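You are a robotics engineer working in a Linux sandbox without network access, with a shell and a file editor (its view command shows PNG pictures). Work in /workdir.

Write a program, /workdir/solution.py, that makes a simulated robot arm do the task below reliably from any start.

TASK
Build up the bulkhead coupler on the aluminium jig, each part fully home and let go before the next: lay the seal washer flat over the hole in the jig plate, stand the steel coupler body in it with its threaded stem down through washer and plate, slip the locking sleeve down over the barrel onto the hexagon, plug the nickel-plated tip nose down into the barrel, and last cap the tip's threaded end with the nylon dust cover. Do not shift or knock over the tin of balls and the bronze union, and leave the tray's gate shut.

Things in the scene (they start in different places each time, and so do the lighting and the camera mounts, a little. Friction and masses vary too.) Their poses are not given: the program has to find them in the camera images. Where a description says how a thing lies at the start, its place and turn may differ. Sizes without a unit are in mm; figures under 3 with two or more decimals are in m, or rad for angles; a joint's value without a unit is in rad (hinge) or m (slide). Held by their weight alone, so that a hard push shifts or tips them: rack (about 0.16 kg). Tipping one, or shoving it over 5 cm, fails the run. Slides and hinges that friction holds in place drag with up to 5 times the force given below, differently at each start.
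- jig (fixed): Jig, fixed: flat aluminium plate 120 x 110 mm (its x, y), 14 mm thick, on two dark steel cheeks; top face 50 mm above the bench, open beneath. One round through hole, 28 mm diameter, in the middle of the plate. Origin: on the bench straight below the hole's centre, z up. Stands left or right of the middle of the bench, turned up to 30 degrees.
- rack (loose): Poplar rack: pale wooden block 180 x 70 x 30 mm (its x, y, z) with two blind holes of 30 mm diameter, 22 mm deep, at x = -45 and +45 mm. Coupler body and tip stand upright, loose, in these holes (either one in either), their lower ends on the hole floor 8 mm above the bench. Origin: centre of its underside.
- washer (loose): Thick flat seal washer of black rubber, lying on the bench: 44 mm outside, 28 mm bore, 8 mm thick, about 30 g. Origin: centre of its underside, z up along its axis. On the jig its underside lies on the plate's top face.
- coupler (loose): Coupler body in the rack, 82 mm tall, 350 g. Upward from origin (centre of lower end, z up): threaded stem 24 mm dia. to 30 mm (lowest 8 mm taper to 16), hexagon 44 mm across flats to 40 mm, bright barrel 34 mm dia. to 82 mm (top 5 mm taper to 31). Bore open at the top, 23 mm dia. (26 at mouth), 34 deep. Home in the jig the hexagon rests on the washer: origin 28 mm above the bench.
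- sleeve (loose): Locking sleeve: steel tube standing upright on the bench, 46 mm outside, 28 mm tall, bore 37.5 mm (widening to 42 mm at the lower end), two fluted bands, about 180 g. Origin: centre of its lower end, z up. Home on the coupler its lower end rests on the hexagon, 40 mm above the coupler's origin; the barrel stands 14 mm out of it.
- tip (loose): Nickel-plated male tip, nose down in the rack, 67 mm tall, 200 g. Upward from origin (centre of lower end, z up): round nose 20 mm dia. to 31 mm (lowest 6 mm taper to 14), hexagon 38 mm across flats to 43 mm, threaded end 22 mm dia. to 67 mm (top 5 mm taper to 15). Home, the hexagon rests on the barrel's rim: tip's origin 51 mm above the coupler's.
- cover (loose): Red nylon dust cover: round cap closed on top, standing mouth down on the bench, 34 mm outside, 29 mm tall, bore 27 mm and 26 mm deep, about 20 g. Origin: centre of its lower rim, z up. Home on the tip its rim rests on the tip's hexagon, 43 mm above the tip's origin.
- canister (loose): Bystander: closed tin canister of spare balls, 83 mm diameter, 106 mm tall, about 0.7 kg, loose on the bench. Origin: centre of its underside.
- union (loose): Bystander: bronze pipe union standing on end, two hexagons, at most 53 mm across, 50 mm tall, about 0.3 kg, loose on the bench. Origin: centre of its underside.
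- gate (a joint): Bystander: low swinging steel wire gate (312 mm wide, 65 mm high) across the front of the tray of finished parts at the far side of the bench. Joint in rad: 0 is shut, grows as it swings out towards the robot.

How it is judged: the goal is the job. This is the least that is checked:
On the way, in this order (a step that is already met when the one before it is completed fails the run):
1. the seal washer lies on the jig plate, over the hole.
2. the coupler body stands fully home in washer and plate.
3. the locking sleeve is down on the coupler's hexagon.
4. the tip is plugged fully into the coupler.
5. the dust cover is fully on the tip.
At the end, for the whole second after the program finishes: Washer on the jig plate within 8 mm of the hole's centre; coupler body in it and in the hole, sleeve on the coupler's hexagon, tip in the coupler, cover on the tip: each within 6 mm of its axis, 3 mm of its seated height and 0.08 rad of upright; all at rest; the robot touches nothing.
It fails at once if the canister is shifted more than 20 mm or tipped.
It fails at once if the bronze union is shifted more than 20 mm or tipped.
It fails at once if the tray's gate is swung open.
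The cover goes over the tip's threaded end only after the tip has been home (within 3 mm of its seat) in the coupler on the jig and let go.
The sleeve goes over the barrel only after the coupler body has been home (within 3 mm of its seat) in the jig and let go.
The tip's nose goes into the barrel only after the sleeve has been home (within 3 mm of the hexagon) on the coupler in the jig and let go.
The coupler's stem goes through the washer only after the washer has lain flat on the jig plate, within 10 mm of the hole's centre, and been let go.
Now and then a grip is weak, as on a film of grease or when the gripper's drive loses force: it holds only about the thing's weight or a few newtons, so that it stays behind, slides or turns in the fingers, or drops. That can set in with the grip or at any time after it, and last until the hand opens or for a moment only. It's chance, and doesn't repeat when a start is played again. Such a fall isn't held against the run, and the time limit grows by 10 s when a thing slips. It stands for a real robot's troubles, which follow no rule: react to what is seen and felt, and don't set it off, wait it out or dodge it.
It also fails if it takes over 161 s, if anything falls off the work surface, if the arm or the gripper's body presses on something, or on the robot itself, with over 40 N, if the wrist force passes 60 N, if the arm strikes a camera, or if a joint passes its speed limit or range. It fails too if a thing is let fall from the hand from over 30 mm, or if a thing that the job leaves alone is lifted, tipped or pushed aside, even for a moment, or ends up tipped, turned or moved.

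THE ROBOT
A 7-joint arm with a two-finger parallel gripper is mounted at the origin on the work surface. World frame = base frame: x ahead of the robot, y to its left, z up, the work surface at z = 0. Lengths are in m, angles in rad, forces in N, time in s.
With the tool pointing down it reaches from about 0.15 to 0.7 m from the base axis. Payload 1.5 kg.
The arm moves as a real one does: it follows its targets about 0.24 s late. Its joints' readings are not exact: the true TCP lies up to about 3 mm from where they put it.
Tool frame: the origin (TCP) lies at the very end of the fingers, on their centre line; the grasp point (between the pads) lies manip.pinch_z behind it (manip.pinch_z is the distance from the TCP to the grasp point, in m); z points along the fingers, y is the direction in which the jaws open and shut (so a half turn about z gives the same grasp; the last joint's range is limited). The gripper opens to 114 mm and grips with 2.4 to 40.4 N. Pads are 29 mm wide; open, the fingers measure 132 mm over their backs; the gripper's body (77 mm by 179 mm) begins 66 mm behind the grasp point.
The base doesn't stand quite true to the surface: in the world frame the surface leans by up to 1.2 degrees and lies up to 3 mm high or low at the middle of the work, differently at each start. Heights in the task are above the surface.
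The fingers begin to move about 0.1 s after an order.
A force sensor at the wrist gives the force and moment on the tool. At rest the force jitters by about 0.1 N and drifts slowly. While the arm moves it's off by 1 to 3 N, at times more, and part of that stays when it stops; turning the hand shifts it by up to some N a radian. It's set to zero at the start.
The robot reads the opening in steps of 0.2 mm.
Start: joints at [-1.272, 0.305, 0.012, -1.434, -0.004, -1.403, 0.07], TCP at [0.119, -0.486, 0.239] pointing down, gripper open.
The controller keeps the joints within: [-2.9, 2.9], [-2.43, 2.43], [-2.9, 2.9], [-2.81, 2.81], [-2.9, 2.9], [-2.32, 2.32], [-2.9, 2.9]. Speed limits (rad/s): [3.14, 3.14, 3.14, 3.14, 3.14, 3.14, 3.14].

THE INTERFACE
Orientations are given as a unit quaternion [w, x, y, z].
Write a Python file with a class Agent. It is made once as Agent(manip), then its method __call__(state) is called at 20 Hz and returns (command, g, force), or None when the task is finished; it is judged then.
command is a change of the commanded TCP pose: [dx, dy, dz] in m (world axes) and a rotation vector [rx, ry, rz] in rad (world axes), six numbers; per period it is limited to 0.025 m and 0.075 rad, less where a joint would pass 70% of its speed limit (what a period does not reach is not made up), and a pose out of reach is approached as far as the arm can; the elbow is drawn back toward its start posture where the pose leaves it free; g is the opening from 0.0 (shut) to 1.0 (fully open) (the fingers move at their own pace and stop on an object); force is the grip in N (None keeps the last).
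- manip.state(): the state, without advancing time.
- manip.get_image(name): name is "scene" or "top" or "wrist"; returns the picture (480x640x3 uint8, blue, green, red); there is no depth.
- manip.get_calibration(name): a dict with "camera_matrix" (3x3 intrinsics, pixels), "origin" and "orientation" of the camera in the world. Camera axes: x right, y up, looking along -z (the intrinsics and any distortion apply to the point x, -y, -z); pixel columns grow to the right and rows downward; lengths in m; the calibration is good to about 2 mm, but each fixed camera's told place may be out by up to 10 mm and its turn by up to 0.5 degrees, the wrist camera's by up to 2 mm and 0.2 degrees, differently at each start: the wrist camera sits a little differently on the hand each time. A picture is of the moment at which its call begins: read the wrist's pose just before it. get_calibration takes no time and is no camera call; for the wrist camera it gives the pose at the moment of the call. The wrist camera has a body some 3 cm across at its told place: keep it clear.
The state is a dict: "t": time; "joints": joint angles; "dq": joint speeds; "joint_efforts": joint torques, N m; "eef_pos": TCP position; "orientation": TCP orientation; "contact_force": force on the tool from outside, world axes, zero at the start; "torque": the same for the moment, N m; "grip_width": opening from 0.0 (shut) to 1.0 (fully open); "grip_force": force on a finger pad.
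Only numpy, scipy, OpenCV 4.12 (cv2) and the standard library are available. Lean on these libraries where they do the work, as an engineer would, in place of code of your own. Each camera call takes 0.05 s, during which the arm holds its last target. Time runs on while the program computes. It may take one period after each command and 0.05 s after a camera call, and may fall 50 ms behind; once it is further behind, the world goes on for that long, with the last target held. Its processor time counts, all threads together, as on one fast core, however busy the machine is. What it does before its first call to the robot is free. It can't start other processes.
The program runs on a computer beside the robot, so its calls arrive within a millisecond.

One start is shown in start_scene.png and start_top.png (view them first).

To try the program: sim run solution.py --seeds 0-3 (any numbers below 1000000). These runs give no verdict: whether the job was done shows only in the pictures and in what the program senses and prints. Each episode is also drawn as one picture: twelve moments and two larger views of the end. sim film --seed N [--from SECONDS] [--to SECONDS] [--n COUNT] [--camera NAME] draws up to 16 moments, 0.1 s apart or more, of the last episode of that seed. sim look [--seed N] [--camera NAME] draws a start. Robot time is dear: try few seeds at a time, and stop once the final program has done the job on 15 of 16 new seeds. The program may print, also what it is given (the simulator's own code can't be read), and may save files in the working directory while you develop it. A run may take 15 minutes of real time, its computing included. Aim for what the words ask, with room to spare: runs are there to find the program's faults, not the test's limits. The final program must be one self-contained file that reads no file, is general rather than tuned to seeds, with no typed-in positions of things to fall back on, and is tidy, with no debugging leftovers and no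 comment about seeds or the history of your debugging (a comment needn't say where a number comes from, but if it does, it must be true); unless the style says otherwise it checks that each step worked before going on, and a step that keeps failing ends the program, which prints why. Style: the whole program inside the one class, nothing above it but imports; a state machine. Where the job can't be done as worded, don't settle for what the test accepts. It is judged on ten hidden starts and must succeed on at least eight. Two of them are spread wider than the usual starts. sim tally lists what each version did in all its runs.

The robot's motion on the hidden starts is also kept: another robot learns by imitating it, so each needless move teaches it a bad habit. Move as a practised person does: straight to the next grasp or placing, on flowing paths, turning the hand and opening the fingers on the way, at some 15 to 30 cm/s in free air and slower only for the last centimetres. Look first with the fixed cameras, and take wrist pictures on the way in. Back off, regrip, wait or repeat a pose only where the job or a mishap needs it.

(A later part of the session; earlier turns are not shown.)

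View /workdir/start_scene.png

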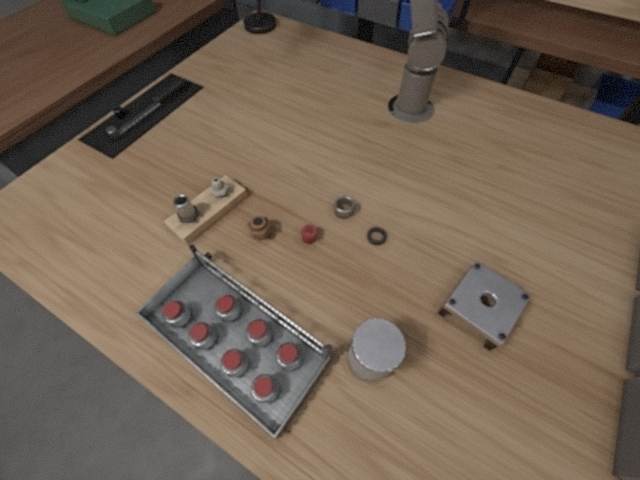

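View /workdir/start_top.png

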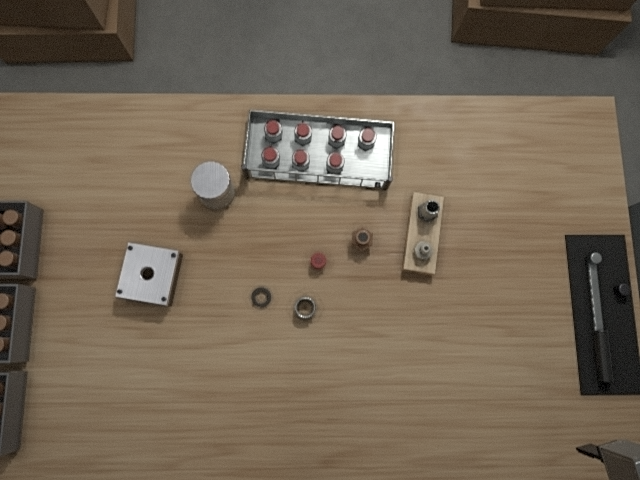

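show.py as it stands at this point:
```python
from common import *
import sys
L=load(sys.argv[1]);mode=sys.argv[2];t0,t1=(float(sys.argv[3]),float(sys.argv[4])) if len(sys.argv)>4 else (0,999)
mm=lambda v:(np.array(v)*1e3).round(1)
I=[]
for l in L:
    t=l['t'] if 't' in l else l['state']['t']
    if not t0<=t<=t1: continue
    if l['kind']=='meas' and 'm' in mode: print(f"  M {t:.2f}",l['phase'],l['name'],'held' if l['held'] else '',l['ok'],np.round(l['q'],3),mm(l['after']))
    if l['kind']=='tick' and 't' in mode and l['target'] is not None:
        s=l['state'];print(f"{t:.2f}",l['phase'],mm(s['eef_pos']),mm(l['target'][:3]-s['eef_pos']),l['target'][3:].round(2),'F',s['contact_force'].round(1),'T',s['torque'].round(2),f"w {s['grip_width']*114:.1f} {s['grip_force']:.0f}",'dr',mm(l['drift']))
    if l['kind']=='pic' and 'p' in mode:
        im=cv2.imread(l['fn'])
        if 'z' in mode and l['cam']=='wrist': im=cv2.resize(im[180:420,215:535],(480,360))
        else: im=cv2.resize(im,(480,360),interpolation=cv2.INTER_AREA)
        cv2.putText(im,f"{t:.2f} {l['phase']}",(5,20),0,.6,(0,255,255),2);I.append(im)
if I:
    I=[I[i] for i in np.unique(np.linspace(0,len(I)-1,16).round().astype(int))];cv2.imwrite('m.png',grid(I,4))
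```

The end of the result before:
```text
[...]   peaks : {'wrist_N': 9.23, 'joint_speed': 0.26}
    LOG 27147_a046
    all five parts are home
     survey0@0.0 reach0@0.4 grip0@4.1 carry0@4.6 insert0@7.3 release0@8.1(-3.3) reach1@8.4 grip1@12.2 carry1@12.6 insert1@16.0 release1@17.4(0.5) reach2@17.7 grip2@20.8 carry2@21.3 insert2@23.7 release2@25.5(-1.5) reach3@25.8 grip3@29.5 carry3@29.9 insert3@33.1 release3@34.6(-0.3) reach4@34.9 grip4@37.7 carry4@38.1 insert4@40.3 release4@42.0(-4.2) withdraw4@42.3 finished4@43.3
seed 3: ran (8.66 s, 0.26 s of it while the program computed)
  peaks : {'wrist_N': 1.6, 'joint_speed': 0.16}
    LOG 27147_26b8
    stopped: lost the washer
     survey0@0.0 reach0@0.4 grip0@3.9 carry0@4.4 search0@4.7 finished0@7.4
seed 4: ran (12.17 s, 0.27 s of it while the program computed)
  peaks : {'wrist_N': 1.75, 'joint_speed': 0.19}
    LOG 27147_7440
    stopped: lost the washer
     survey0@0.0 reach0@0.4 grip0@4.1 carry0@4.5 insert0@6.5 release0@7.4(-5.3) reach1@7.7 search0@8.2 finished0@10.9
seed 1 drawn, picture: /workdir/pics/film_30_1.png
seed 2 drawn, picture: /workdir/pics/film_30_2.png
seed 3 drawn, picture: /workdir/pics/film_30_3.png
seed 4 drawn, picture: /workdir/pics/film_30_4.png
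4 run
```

```bash
cd /workdir; python3 show.py 1 tmp 19.8 22.5; cp m.png m1.png; python3 show.py 3 tmp 2.5 5.5; cp m.png m2.png;  python3 show.py 4 mp 2 9; python3 show.py 2 m | grep -v "carry.*held"
```

View /workdir/m1.png

View /workdir/m2.png

View /workdir/m.png

```text
19.82 reach [423.9  36.5  21.5] [ -0.   -0.9 -12. ] [-0.14  0.  ] F [ 1.8  1.  -0. ] T [ 0.04 -0.08  0.03] w 72.0 0 dr [ 0.1  0.5 -0.6]
19.87 reach [423.9  36.2  18.9] [ -0.   -0.6 -10.6] [-0.14  0.  ] F [ 1.2  1.2 -0.3] T [ 0.02 -0.07  0.01] w 72.0 0 dr [ 0.1  0.5 -0.6]
19.92 reach [424.   36.   16.6] [-0.1 -0.4 -8.4] [-0.14  0.  ] F [1.1 1.3 0.1] T [ 0.03 -0.07  0.03] w 72.0 0 dr [ 0.1  0.5 -0.6]
19.97 reach [424.   35.9  14.6] [-0.1 -0.3 -6.4] [-0.14  0.  ] F [1.2 1.7 0.1] T [ 0.03 -0.07  0.03] w 72.0 0 dr [ 0.1  0.5 -0.6]
20.02 reach [424.   35.8  12.9] [-0.1 -0.2 -4.7] [-0.14  0.  ] F [ 0.9  1.5 -0.4] T [ 0.03 -0.07  0.03] w 72.0 0 dr [ 0.1  0.5 -0.6]
20.07 reach [423.9  35.7  11.5] [-0.  -0.1 -3.3] [-0.14  0.  ] F [0.3 1.3 0.1] T [ 0.05 -0.05  0.02] w 72.0 0 dr [ 0.1  0.5 -0.6]
20.12 grip [424.   35.6  10.5] [-0.1 -0.  -2.3] [-0.14  0.  ] F [ 0.7  1.8 -0.2] T [ 0.02 -0.08  0.02] w 72.0 0 dr [ 0.1  0.4 -0.6]
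20.17 grip [424.   35.6   9.8] [-0.1  0.  -1.6] [-0.14  0.  ] F [1.  1.7 0. ] T [ 0.04 -0.08  0.01] w 72.0 0 dr [ 0.1  0.4 -0.5]
20.22 grip [424.   35.6   9.3] [-0.1 -0.  -1.1] [-0.14  0.  ] F [0.9 1.9 0.1] T [ 0.04 -0.07  0.02] w 72.0 0 dr [ 0.1  0.4 -0.5]
20.27 grip [424.1  35.6   9. ] [-0.2 -0.  -0.8] [-0.14  0.  ] F [ 1.3  1.8 -0.2] T [ 0.04 -0.09  0.02] w 69.5 0 dr [ 0.1  0.4 -0.5]
20.32 grip [424.1  35.6   8.8] [-0.1  0.  -0.6] [-0.14  0.  ] F [ 1.   1.5 -0.2] T [ 0.03 -0.07  0.03] w 65.0 0 dr [ 0.1  0.4 -0.5]
20.37 grip [424.   35.6   8.6] [-0.   0.  -0.4] [-0.14  0.  ] F [ 1.   1.4 -0.1] T [ 0.04 -0.07  0.03] w 59.8 0 dr [ 0.1  0.4 -0.5]
20.42 grip [423.9  35.6   8.4] [ 0.   0.  -0.2] [-0.14  0.  ] F [ 1.2  1.7 -0.3] T [ 0.03 -0.08  0.01] w 54.3 0 dr [ 0.1  0.4 -0.5]
20.47 grip [423.8  35.5   8.3] [ 0.1  0.  -0.1] [-0.14  0.  ] F [ 1.2  1.5 -0.4] T [ 0.04 -0.07  0.03] w 48.7 0 dr [ 0.1  0.4 -0.5]
20.52 grip [423.7  35.6   8.2] [ 0.2 -0.  -0. ] [-0.14  0.  ] F [1.1 1.6 0.9] T [ 0.05 -0.07  0.01] w 45.2 35 dr [ 0.1  0.4 -0.5]
  M 20.57 grip sleeve held True [0.557 0.333 1.011] [0.7 0.  4. ]
20.57 carry [423.8  35.6   8.2] [ 0.1 -0.1  2. ] [-0.14  0.  ] F [1.1 1.6 1.3] T [ 0.09 -0.07  0.  ] w 45.2 35 dr [ 0.1  0.4 -0.5]
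20.67 carry [423.8  35.6   8.2] [ 0.2 -0.1  9.8] [-0.14  0.  ] F [1.1 1.8 2.3] T [ 0.12 -0.08  0.02] w 45.2 35 dr [ 0.1  0.4 -0.5]
20.72 carry [423.8  35.7   8.1] [ 0.2 -0.1 16.1] [-0.14  0.  ] F [1.2 1.6 0.9] T [ 0.06 -0.08  0.  ] w 45.7 11 dr [ 0.1  0.4 -0.5]
  M 20.77 carry sleeve held True [0.578 0.427 1.011] [ 1.3 -0.5  3.2]
20.77 carry [423.8  35.7   8.1] [ 0.3 -0.5 23.8] [-0.14  0.  ] F [ 1.1  1.6 -0.1] T [ 0.05 -0.09 -0.  ] w 45.8 5 dr [ 0.1  0.4 -0.5]
20.87 carry [422.   35.4  10.7] [ 4.3 -5.7 34.9] [-0.14  0.  ] F [ 0.5  0.9 -1.1] T [ 0.08 -0.06  0.01] w 45.8 4 dr [ 0.1  0.4 -0.5]
20.92 carry [421.6  35.2  13.7] [  7.2 -11.3  37.4] [-0.14  0.  ] F [ 0.5  0.7 -1.4] T [ 0.06 -0.06  0.01] w 45.7 4 dr [ 0.   0.4 -0.6]
  M 20.97 carry sleeve held False [0.45  0.302 0.998] [ 1.3 -0.5  3.2]
20.97 carry [421.7  35.   18. ] [ 10.5 -19.   38.2] [-0.14  0.  ] F [ 0.7  1.4 -1.4] T [ 0.07 -0.07 -0.01] w 44.8 4 dr [ 0.   0.4 -0.6]
21.07 carry [423.2  33.   30.5] [ 17.7 -37.9  35.2] [-0.14  0.  ] F [0.4 0.9 0.7] T [ 0.28 -0.07  0.02] w 43.2 1 dr [-0.   0.4 -0.6]
21.12 search [425.2  30.7  36.2] [ 20.7 -47.6  34.1] [-0.14  0.  ] F [1.1 2.5 0.1] T [ 0.06 -0.07  0.02] w 31.8 0 dr [-0.   0.4 -0.6]
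21.17 search [426.7  27.4  41.5] [ 19.2 -44.4  28.8] [-0.14  0.  ] F [ 0.6  2.6 -1.3] T [ 0.13 -0.05  0.02] w 20.5 0 dr [-0.   0.4 -0.6]
21.27 search [433.4  12.5  52.6] [ 12.5 -29.5  17.7] [-0.14  0.  ] F [ 1.4  2.3 -0.8] T [ 0.02 -0.07  0.03] w 3.3 0 dr [-0.   0.4 -0.6]
21.32 search [438.1   3.9  57.3] [  7.9 -20.9  13. ] [-0.14  0.  ] F [ 0.4  0.9 -0.5] T [ 0.03 -0.08  0.03] w 1.2 0 dr [-0.   0.4 -0.6]
21.37 search [441.4  -4.7  61. ] [  4.5 -12.3   9.3] [-0.14  0.  ] F [ 2.1 -1.   0.4] T [-0.12 -0.15  0.03] w 0.5 0 dr [-0.   0.4 -0.6]
21.47 search [442.2 -13.7  65.5] [ 3.7 -3.2  4.8] [-0.14  0.  ] F [1.1 0.4 0.3] T [-0.04 -0.07  0.02] w 0.5 0 dr [-0.   0.4 -0.6]
21.52 search [442.4 -14.2  66.7] [ 3.5 -2.8  3.6] [-0.14  0.  ] F [ 0.7  1.  -0.2] T [-0.03 -0.08  0.03] w 0.5 0 dr [-0.   0.4 -0.6]
21.57 search [443.5 -12.7  67.5] [ 2.4 -4.3  2.8] [-0.14  0.  ] F [ 0.8  1.7 -0.2] T [ 0.1  -0.08  0.02] w 0.5 0 dr [-0.   0.4 -0.6]
21.67 search [445.9 -12.6  68.9] [-0.  -4.4  1.4] [-0.14  0.  ] F [1.2 1.4 0.3] T [ 0.02 -0.08  0.01] w 0.5 0 dr [-0.   0.5 -0.6]
21.72 search [446.5 -13.8  69.4] [-0.6 -3.2  0.9] [-0.14  0.  ] F [1.1 1.3 0.8] T [ 0.04 -0.08  0.02] w 0.5 0 dr [-0.   0.5 -0.7]
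21.77 search [446.5 -14.9  69.7] [-0.6 -2.1  0.6] [-0.14  0.  ] F [1.2 1.4 0.1] T [ 0.03 -0.07  0.01] w 0.5 0 dr [-0.   0.5 -0.7]
21.87 search [445.9 -16.7  70. ] [-0.  -0.3  0.3] [-0.14  0.  ] F [0.9 1.2 0.4] T [ 0.03 -0.06  0.01] w 0.5 0 dr [-0.   0.5 -0.7]
21.92 search [445.6 -17.3  70.2] [0.3 0.3 0.1] [-0.14  0.  ] F [0.6 1.5 0.2] T [ 0.03 -0.07  0.02] w 0.5 0 dr [-0.   0.5 -0.7]
21.97 search [445.3 -17.7  70.3] [0.6 0.7 0. ] [-0.14  0.  ] F [ 0.8  1.3 -0.3] T [ 0.01 -0.05  0.01] w 0.5 0 dr [-0.   0.5 -0.7]
22.07 search [444.7 -17.8  70.4] [ 1.2  0.9 -0.1] [-0.14  0.  ] F [ 1.3  1.5 -0.1] T [ 0.04 -0.06  0.02] w 0.5 0 dr [-0.1  0.4 -0.7]
22.12 search [445.  -18.   70.4] [ 1.   1.  -0.1] [-0.14  0.  ] F [ 1.2  1.8 -0.4] T [ 0.02 -0.09  0.02] w 0.5 0 dr [-0.1  0.4 -0.7]
22.17 search [445.2 -18.1  70.5] [ 0.7  1.1 -0.2] [-0.14  0.  ] F [ 1.2  1.7 -0.1] T [ 0.04 -0.08  0.03] w 0.5 0 dr [-0.1  0.4 -0.7]
22.27 search [445.6 -18.1  70.6] [ 0.3  1.1 -0.3] [-0.14  0.  ] F [ 1.5  1.5 -0.1] T [ 0.02 -0.07  0.02] w 0.5 0 dr [-0.2  0.3 -0.6]
22.32 search [445.8 -17.9  70.6] [ 0.1  0.9 -0.3] [-0.14  0.  ] F [ 1.2  1.2 -0. ] T [ 0.03 -0.07  0.03] w 0.5 0 dr [-0.2  0.3 -0.6]
22.37 search [445.9 -17.7  70.6] [ 0.   0.7 -0.3] [-0.14  0.  ] F [ 0.9  1.6 -0. ] T [ 0.02 -0.07  0.02] w 0.5 0 dr [-0.2  0.3 -0.6]
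22.47 search [446.1 -17.3  70.7] [-0.2  0.3 -0.4] [-0.14  0.  ] F [1.  1.5 0.2] T [ 0.04 -0.06  0.03] w 0.5 0 dr [-0.1  0.3 -0.6]
  M 2.51 reach washer  True [0.688 0.656 0.988] [469.6  -6.   -1.6]
2.51 reach [ 389.5 -119.7  128.9] [ 47.5  62.6 -22.6] [0.76 0.  ] F [-2.  -0.7 -0.9] T [ 0.05  0.02 -0.  ] w 70.0 0 dr [ 0.6  0.3 -0.9]
2.61 reach [405.5 -98.3 121.9] [ 47.3  66.8 -26.8] [0.86 0.  ] F [ 0.3  0.3 -2.7] T [ 0.07 -0.05  0.01] w 70.0 0 dr [ 0.6  0.3 -0.9]
2.66 reach [411.9 -88.9 118.9] [ 46.9  66.3 -29.8] [0.9 0. ] F [ 0.9  0.6 -2.8] T [0.07 0.   0.01] w 70.0 0 dr [ 0.6  0.3 -0.9]
  M 2.71 reach washer  True [0.628 0.531 0.993] [469.7  -5.9  -2.3]
2.71 reach [418.1 -80.8 115.6] [ 45.3  64.9 -33.1] [0.93 0.  ] F [-0.3 -0.1 -1.4] T [0.07 0.03 0.01] w 70.0 0 dr [ 0.6  0.3 -0.9]
2.81 reach [431.8 -64.3 106.5] [ 36.6  56.2 -39.9] [0.96 0.  ] F [-0.6 -2.  -1.3] T [-0.14  0.01  0.01] w 70.0 0 dr [ 0.6  0.3 -0.9]
2.86 reach [439.7 -52.7 101.7] [ 29.6  45.9 -44.1] [0.96 0.  ] F [ 0.6 -1.1 -0.8] T [ 0.03 -0.06  0.  ] w 70.0 0 dr [ 0.6  0.3 -0.9]
  M 2.91 reach washer  True [0.612 0.542 0.988] [469.8  -5.7  -3.3]
2.91 reach [446.1 -41.4  96.7] [ 23.5  35.1 -47.1] [0.97 0.  ] F [-1.9 -0.1 -2.2] T [0.03 0.02 0.  ] w 70.0 0 dr [ 0.6  0.3 -0.9]
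3.01 reach [456.9 -23.3  82.5] [ 12.9  17.4 -46.7] [0.97 0.  ] F [-1.1  0.4 -0.9] T [ 0.11 -0.03  0.01] w 70.0 0 dr [ 0.6  0.3 -0.9]
3.06 reach [459.8 -18.6  75.7] [  9.9  12.7 -45.3] [0.97 0.  ] F [-1.7 -0.9 -1.1] T [0.08 0.04 0.01] w 70.0 0 dr [ 0.5  0.3 -0.9]
  M 3.11 reach washer  True [0.595 0.635 1.004] [469.7  -5.8  -2.4]
3.11 reach [463.6 -15.   69.4] [  6.2   9.1 -43.8] [0.97 0.  ] F [-2.6  1.1 -1. ] T [0.07 0.01 0.01] w 70.0 0 dr [ 0.5  0.3 -0.9]
3.21 reach [467.9 -10.7  54.8] [  1.9   4.8 -36.5] [0.97 0.  ] F [-1. -1. -1.] T [0.04 0.02 0.  ] w 70.0 0 dr [ 0.5  0.3 -0.9]
3.26 reach [468.5  -9.3  48.3] [  1.2   3.5 -33.1] [0.97 0.  ] F [-0.2 -0.1 -1. ] T [0.04 0.02 0.01] w 70.0 0 dr [ 0.5  0.3 -0.8]
  M 3.31 reach washer  True [0.64  0.625 0.997] [469.7  -5.9  -2.2]
3.31 reach [469.3  -8.2  42.4] [  0.4   2.4 -30. ] [0.97 0.  ] F [-0.2 -0.9 -0.4] T [ 0.04 -0.    0.01] w 70.0 0 dr [ 0.5  0.3 -0.8]
3.41 reach [469.6  -7.   30.9] [  0.1   1.1 -22.9] [0.97 0.  ] F [-0.9 -0.1 -1. ] T [0.03 0.01 0.  ] w 70.0 0 dr [ 0.5  0.3 -0.8]
3.46 reach [469.6  -6.6  26.4] [  0.2   0.8 -20.2] [0.97 0.  ] F [-1.3 -0.1 -1.1] T [ 0.04  0.03 -0.01] w 70.0 0 dr [ 0.5  0.3 -0.8]
  M 3.51 reach washer  True [0.656 0.781 0.995] [469.8  -5.9  -2.2]
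3.51 reach [469.7  -6.4  22.5] [  0.1   0.6 -17.9] [0.97 0.  ] F [-0.9  0.1 -0. ] T [ 0.05  0.02 -0.  ] w 70.0 0 dr [ 0.5  0.3 -0.8]
3.61 reach [469.6  -6.1  15.4] [  0.2   0.2 -13.5] [0.97 0.  ] F [-1.  -0.  -0.9] T [ 0.05  0.01 -0.01] w 70.0 0 dr [ 0.5  0.3 -0.8]
3.66 reach [469.5  -6.   12.7] [  0.2   0.1 -11.9] [0.97 0.  ] F [-0.7 -0.5 -0.7] T [0.04 0.01 0.01] w 70.0 0 dr [ 0.5  0.3 -0.8]
  M 3.71 reach washer  True [0.672 0.75  0.99 ] [469.8  -5.9  -2.2]
3.71 reach [469.6  -6.1  10.4] [  0.1   0.2 -10.1] [0.97 0.  ] F [-0.6 -0.  -0.7] T [ 0.04  0.01 -0.  ] w 70.0 0 dr [ 0.5  0.3 -0.8]
3.81 reach [469.6  -6.1   6.3] [ 0.1  0.2 -6. ] [0.97 0.  ] F [-0.2  0.3 -0.8] T [ 0.03  0.02 -0.01] w 70.0 0 dr [ 0.5  0.3 -0.8]
3.86 reach [469.5  -6.    4.7] [ 0.2  0.1 -4.4] [0.97 0.  ] F [-1.   0.3 -1.1] T [0.03 0.02 0.01] w 70.0 0 dr [ 0.5  0.3 -0.8]
3.91 grip [469.5  -6.    3.5] [ 0.3  0.  -3.1] [0.97 0.  ] F [-0.6  0.2 -0.6] T [0.04 0.02 0.01] w 70.0 0 dr [ 0.5  0.3 -0.8]
3.96 grip [469.4  -6.    2.6] [ 0.4  0.  -2.2] [0.97 0.  ] F [-0.6 -0.2 -0.6] T [0.04 0.01 0.02] w 70.0 0 dr [ 0.5  0.3 -0.7]
4.01 grip [469.   -5.9   1.7] [ 0.8 -0.  -1.4] [0.97 0.  ] F [-0.5 -0.4 -0.5] T [ 0.03  0.01 -0.01] w 70.0 0 dr [ 0.5  0.3 -0.7]
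4.06 grip [468.7  -5.9   1.1] [ 1.1 -0.  -0.8] [0.97 0.  ] F [-0.5 -0.6 -0.4] T [ 0.04  0.01 -0.  ] w 67.5 0 dr [ 0.5  0.3 -0.7]
4.11 grip [468.1  -5.9   0.6] [ 1.6 -0.  -0.3] [0.97 0.  ] F [-0.7 -0.2 -0.4] T [0.04 0.01 0.01] w 63.0 0 dr [ 0.4  0.3 -0.7]
4.16 grip [467.6  -5.9   0.2] [ 2.1 -0.   0.1] [0.97 0.  ] F [-0.4 -0.2 -0.8] T [0.03 0.01 0.01] w 57.8 0 dr [ 0.3  0.3 -0.7]
4.21 grip [467.2  -5.9  -0.1] [ 2.5 -0.   0.4] [0.97 0.  ] F [-0.7 -0.1 -0.7] T [0.05 0.05 0.01] w 52.3 0 dr [ 0.2  0.3 -0.8]
4.26 grip [467.6  -5.9  -0.1] [2.2 0.  0.4] [0.97 0.  ] F [-0.4 -0.3 -0.7] T [ 0.03 -0.01  0.01] w 46.7 0 dr [ 0.2  0.3 -0.8]
4.31 grip [468.   -5.8  -0. ] [ 1.8 -0.1  0.3] [0.97 0.  ] F [-0.6 -0.3 -0.9] T [ 0.05 -0.   -0.01] w 42.7 20 dr [ 0.1  0.3 -0.8]
  M 4.36 grip washer held True [0.581 0.729 0.989] [ 0.6 -0.4  3.7]
4.36 carry [468.3  -5.8   0. ] [ 1.5 -0.1  2.3] [0.97 0.  ] F [-0.8 -0.6 -1.1] T [0.05 0.   0.  ] w 42.5 20 dr [ 0.1  0.3 -0.8]
4.46 carry [468.9  -5.8   0.3] [ 0.8 -0.1  9.9] [0.97 0.  ] F [-1.1 -0.2 -0.8] T [0.05 0.01 0.01] w 42.5 20 dr [ 0.   0.3 -0.8]
4.51 carry [469.2  -5.7   0.4] [ 0.6 -0.2 16. ] [0.97 0.  ] F [-0.9 -0.2 -1.1] T [0.02 0.02 0.  ] w 42.8 9 dr [ 0.   0.3 -0.8]
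  M 4.56 carry washer held True [0.616 0.677 1.001] [ 0.6 -0.4  3.5]
4.56 carry [469.5  -5.6   0.8] [ 0.4 -0.8 23.3] [0.96 0.  ] F [-0.8 -0.2 -1.2] T [ 0.02 -0.01 -0.  ] w 43.3 5 dr [ 0.   0.3 -0.8]
4.66 carry [468.5  -4.8   3.6] [ 2.4 -7.2 36.5] [0.94 0.  ] F [-1.1  0.3 -0.1] T [ 0.02 -0.   -0.01] w 40.8 1 dr [-0.   0.3 -0.8]
4.71 search [469.1  -4.2   6.7] [  3.1 -14.   40.5] [0.91 0.  ] F [ 0.   0.1 -1.3] T [ 0.03 -0.    0.01] w 29.7 0 dr [-0.   0.3 -0.8]
4.76 search [469.2  -3.7  10.9] [  3.  -14.5  36.2] [0.91 0.  ] F [-0.7  0.3 -2.2] T [ 0.04 -0.01  0.01] w 18.3 0 dr [-0.   0.4 -0.8]
4.86 search [470.6  -7.7  24.5] [  1.5 -10.5  22.7] [0.91 0.  ] F [-0.5  0.5 -1.6] T [ 0.01  0.02 -0.01] w 2.7 0 dr [-0.   0.4 -0.8]
4.91 search [471.7  -9.8  30.8] [ 0.4 -8.4 16.4] [0.91 0.  ] F [-0.7  1.  -1.1] T [ 0.04 -0.01  0.01] w 1.0 0 dr [-0.   0.4 -0.8]
4.96 search [472.2 -11.7  35.7] [-0.  -6.6 11.5] [0.91 0.  ] F [-0.8  0.1 -0.7] T [ 0.03 -0.01 -0.  ] w 0.5 0 dr [-0.   0.4 -0.9]
5.06 search [472.3 -15.2  41.8] [-0.2 -3.1  5.4] [0.91 0.  ] F [-0.2 -0.6 -0.4] T [0.02 0.   0.01] w 0.5 0 dr [ 0.   0.4 -0.9]
5.11 search [472.2 -16.6  43.5] [-0.1 -1.6  3.6] [0.91 0.  ] F [-0.3 -1.1 -0.8] T [0.01 0.01 0.  ] w 0.5 0 dr [ 0.   0.4 -0.9]
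5.16 search [472.1 -17.7  44.7] [ 0.  -0.5  2.5] [0.91 0.  ] F [-0.3 -0.6 -0.7] T [ 0.02  0.01 -0.01] w 0.5 0 dr [ 0.   0.4 -0.9]
5.26 search [472.1 -19.2  46.1] [0.1 1.  1.1] [0.91 0.  ] F [-0.3 -0.5 -0.7] T [ 0.02  0.01 -0.01] w 0.5 0 dr [ 0.   0.4 -0.9]
5.31 search [472.1 -19.6  46.5] [0.1 1.4 0.7] [0.91 0.  ] F [-0.5 -0.2 -1. ] T [0.03 0.02 0.02] w 0.5 0 dr [ 0.   0.4 -0.9]
5.36 search [472.1 -19.7  46.8] [0.  1.5 0.4] [0.91 0.  ] F [-0.5 -0.1 -0.7] T [ 0.03  0.01 -0.  ] w 0.5 0 dr [ 0.   0.4 -0.9]
5.46 search [472.2 -19.2  47.2] [-0.1  1.  -0. ] [0.91 0.  ] F [-0.6 -0.1 -0.7] T [ 0.02  0.02 -0.  ] w 0.5 0 dr [ 0.   0.3 -0.9]
  M 2.52 reach washer  True [0.721 0.688 1.011] [469.3  56.2   1.6]
  M 2.72 reach washer  True [0.7   0.656 1.007] [469.1  55.2   2.9]
  M 2.92 reach washer  True [0.702 0.552 1.008] [469.   54.3   4.6]
  M 3.12 reach washer  True [0.759 0.604 1.001] [469.   53.9   5.3]
  M 3.32 reach washer  True [0.786 0.823 0.997] [469.1  53.7   5.6]
  M 3.52 reach washer  True [0.791 0.76  0.998] [469.1  53.7   5.7]
  M 3.72 reach washer  True [0.809 0.812 0.996] [469.1  53.6   5.8]
  M 4.52 grip washer held True [0.759 0.677 0.996] [ 1.5 -0.3  2.6]
  M 4.72 carry washer held True [0.775 0.688 1.001] [ 1.6 -0.3  2.5]
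  M 4.92 carry washer held True [0.743 0.604 0.999] [ 1.5 -0.3  2.6]
  M 5.12 carry washer held True [0.758 0.583 1.001] [ 1.6 -0.2  2.5]
  M 5.32 carry washer held True [0.752 0.573 0.999] [ 1.7 -0.2  2.7]
  M 5.52 carry washer held True [0.738 0.49  1.002] [ 1.8 -0.3  2.5]
  M 5.52 carry jig  True [0.776 0.771 1.033] [472.4 245.9   4.1]
  M 5.72 carry washer held True [0.707 0.667 1.009] [ 2.3 -0.3  1.7]
  M 5.72 carry jig  True [0.874 0.854 1.009] [472.6 245.8   4.5]
  M 5.92 carry washer held True [0.684 0.625 0.998] [ 2.3 -0.4  2. ]
  M 5.92 carry jig  True [0.57  0.646 0.998] [472.6 245.8   4.4]
  M 6.12 carry washer held True [0.632 0.625 1.   ] [ 2.3 -0.4  2. ]
  M 6.12 carry jig  True [0.414 0.354 1.034] [473.5 245.    6.7]
  M 6.32 carry washer held True [0.618 0.573 1.001] [ 2.3 -0.4  1.9]
  M 6.32 carry jig  True [0.552 0.479 1.011] [473.  244.2  10.6]
  M 7.42 insert washer held True [0.606 0.458 1.007] [ 2.  -0.3  0.7]
  M 7.72 reach washer  True [0.713 0.594 1.001] [473.5 245.   55.3]
  M 7.87 reach washer  True [0.713 0.604 1.   ] [473.5 245.   55.3]
  M 8.02 reach washer  True [0.697 0.604 1.   ] [473.5 245.   55.3]
  M 8.17 reach washer  True [0.695 0.521 0.998] [473.5 245.   55.3]
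  M 2.57 reach washer  True [0.778 0.604 1.   ] [629.2 -72.3  -0. ]
  M 2.77 reach washer  True [0.775 0.635 0.995] [629.3 -72.2  -0.4]
  M 2.97 reach washer  True [0.71  0.635 1.002] [629.1 -72.5   0.5]
  M 3.17 reach washer  True [0.674 0.521 0.996] [629.1 -72.4   0.2]
  M 3.37 reach washer  True [0.696 0.458 0.996] [629.  -72.5   0.6]
  M 3.57 reach washer  True [0.708 0.615 0.992] [628.9 -72.5   0.8]
  M 3.77 reach washer  True [0.683 0.573 0.984] [628.9 -72.5   1. ]
  M 4.57 grip washer held True [0.644 0.604 0.985] [ 1.  -0.4  2.3]
  M 6.57 carry jig  True [0.853 0.562 0.992] [354.5 312.   -1. ]
  M 6.77 carry jig  True [0.544 0.583 0.996] [356.2 311.3   1.3]
  M 6.97 carry jig  True [0.345 0.396 0.989] [358.5 310.8   4.8]
  M 7.17 carry jig  True [0.475 0.521 0.987] [357.  309.7   7.2]
  M 8.12 insert washer held True [0.631 0.667 1.005] [ 1.1 -0.3  2.4]
  M 8.42 reach washer  True [0.64  0.729 1.   ] [357.8 310.3  53.8]
  M 8.57 reach washer  True [0.647 0.75  1.004] [357.8 310.3  53.8]
  M 8.72 reach washer  True [0.663 0.833 1.004] [357.8 310.3  53.9]
  M 8.87 reach washer  True [0.644 0.76  1.006] [357.8 310.3  53.9]
  M 10.82 reach coupler  True [0.54  0.396 0.994] [ 538.8 -239.4    7.2]
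  M 11.02 reach coupler  True [0.445 0.417 0.996] [ 538.5 -240.1    6.5]
  M 11.22 reach coupler  True [0.699 0.583 1.002] [ 538.4 -240.2    6.4]
  M 11.42 reach coupler  True [0.696 0.615 0.998] [ 538.4 -240.2    6.5]
  M 11.62 reach coupler  True [0.66  0.635 1.001] [ 538.4 -240.1    6.7]
  M 12.62 grip coupler held True [0.571 0.698 1.007] [ 0.2 -0.6 47.4]
  M 17.37 insert coupler held True [0.562 0.615 1.004] [ 0.8 -0.9 46.1]
  M 17.67 reach coupler  True [0.551 0.615 0.994] [357.7 309.6  35.6]
  M 17.82 reach coupler  True [0.504 0.51  0.991] [357.7 309.6  35.5]
  M 17.97 reach coupler  True [0.504 0.531 0.996] [357.7 309.6  35.5]
  M 18.12 reach coupler  True [0.544 0.552 0.985] [357.6 309.6  35.5]
  M 18.27 reach coupler  True [0.607 0.583 0.996] [357.5 309.5  35.4]
  M 19.47 reach sleeve  True [0.595 0.333 0.999] [444.6 -51.3  -0.1]
  M 19.67 reach sleeve  True [0.387 0.406 0.996] [444.  -50.9   0.4]
  M 19.87 reach sleeve  True [0.601 0.479 0.994] [443.7 -50.7   0.9]
  M 20.07 reach sleeve  True [0.661 0.531 0.997] [443.8 -50.4   1.4]
  M 20.27 reach sleeve  True [0.63  0.573 0.992] [443.8 -50.1   1.7]
  M 21.27 grip sleeve held True [0.52  0.562 0.989] [-0.6 -0.5  6.2]
  M 25.52 insert sleeve held True [0.462 0.375 0.986] [-4.1  0.5  6. ]
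  M 25.82 reach sleeve  True [0.456 0.427 1.001] [357.9 309.6  73.7]
  M 25.97 reach sleeve  False [0.465 0.281 0.983] [357.9 309.6  73.7]
  M 26.12 reach sleeve  True [0.481 0.365 0.988] [356.3 308.7  73.7]
  M 26.27 reach sleeve  True [0.488 0.448 1.002] [356.9 309.   73.8]
  M 28.22 reach tip  True [0.917 0.604 0.92 ] [ 447.9 -222.9   -2.8]
  M 28.42 reach tip  True [0.476 0.708 0.995] [ 448.5 -219.5    0.7]
  M 28.62 reach tip  True [0.884 0.938 1.027] [ 449.4 -217.1    4.5]
  M 28.82 reach tip  True [0.891 0.979 1.032] [ 449.9 -216.     6.4]
  M 29.02 reach tip  True [0.877 1.    1.018] [ 450.2 -215.6    7.2]
  M 29.92 grip tip held True [0.81  0.958 1.028] [ 1.4 -1.  43. ]
  M 34.57 insert tip held True [0.875 0.958 1.001] [ 0.4 -0.6 44.9]
  M 34.87 reach tip  True [0.874 0.979 1.   ] [357.7 309.3  85.9]
  M 35.02 reach tip  True [0.923 0.979 1.007] [357.7 309.3  85.9]
  M 35.17 reach tip  True [0.929 1.    1.007] [357.7 309.3  86. ]
  M 35.32 reach tip  True [0.918 0.958 1.007] [357.7 309.3  86. ]
  M 36.22 reach cover  True [0.383 0.406 1.004] [471.3  56.5   0.6]
  M 36.42 reach cover  True [0.395 0.604 1.021] [471.3  57.9   2.9]
  M 36.62 reach cover  True [0.407 0.51  0.99 ] [471.3  58.1   3.1]
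  M 36.82 reach cover  True [0.471 0.583 0.987] [471.3  58.3   3.3]
  M 37.02 reach cover  True [0.498 0.625 0.982] [471.3  58.5   3.3]
  M 37.22 reach cover  True [0.473 0.635 0.982] [471.2  58.6   3.2]
  M 38.12 grip cover held True [0.383 0.708 0.974] [-1.3 -0.2  9.8]
  M 41.97 insert cover held True [0.432 0.625 1.002] [-1.9  0.1 10.9]
  M 42.27 withdraw cover  True [0.475 0.542 1.008] [357.8 309.4 125.1]
  M 42.42 withdraw cover  True [0.52  0.594 1.005] [357.8 309.4 125.1]
  M 42.57 withdraw cover  True [0.516 0.646 1.005] [357.9 309.4 125.1]
  M 42.72 withdraw cover  True [0.485 0.573 0.998] [357.9 309.4 125.1]
  M 42.87 withdraw cover  True [0.459 0.531 1.005] [357.9 309.4 125.1]
  M 43.02 withdraw cover  True [0.412 0.521 1.011] [358.  309.4 125.2]
  M 43.17 withdraw cover  True [0.417 0.552 1.006] [358.  309.4 125.2]
```

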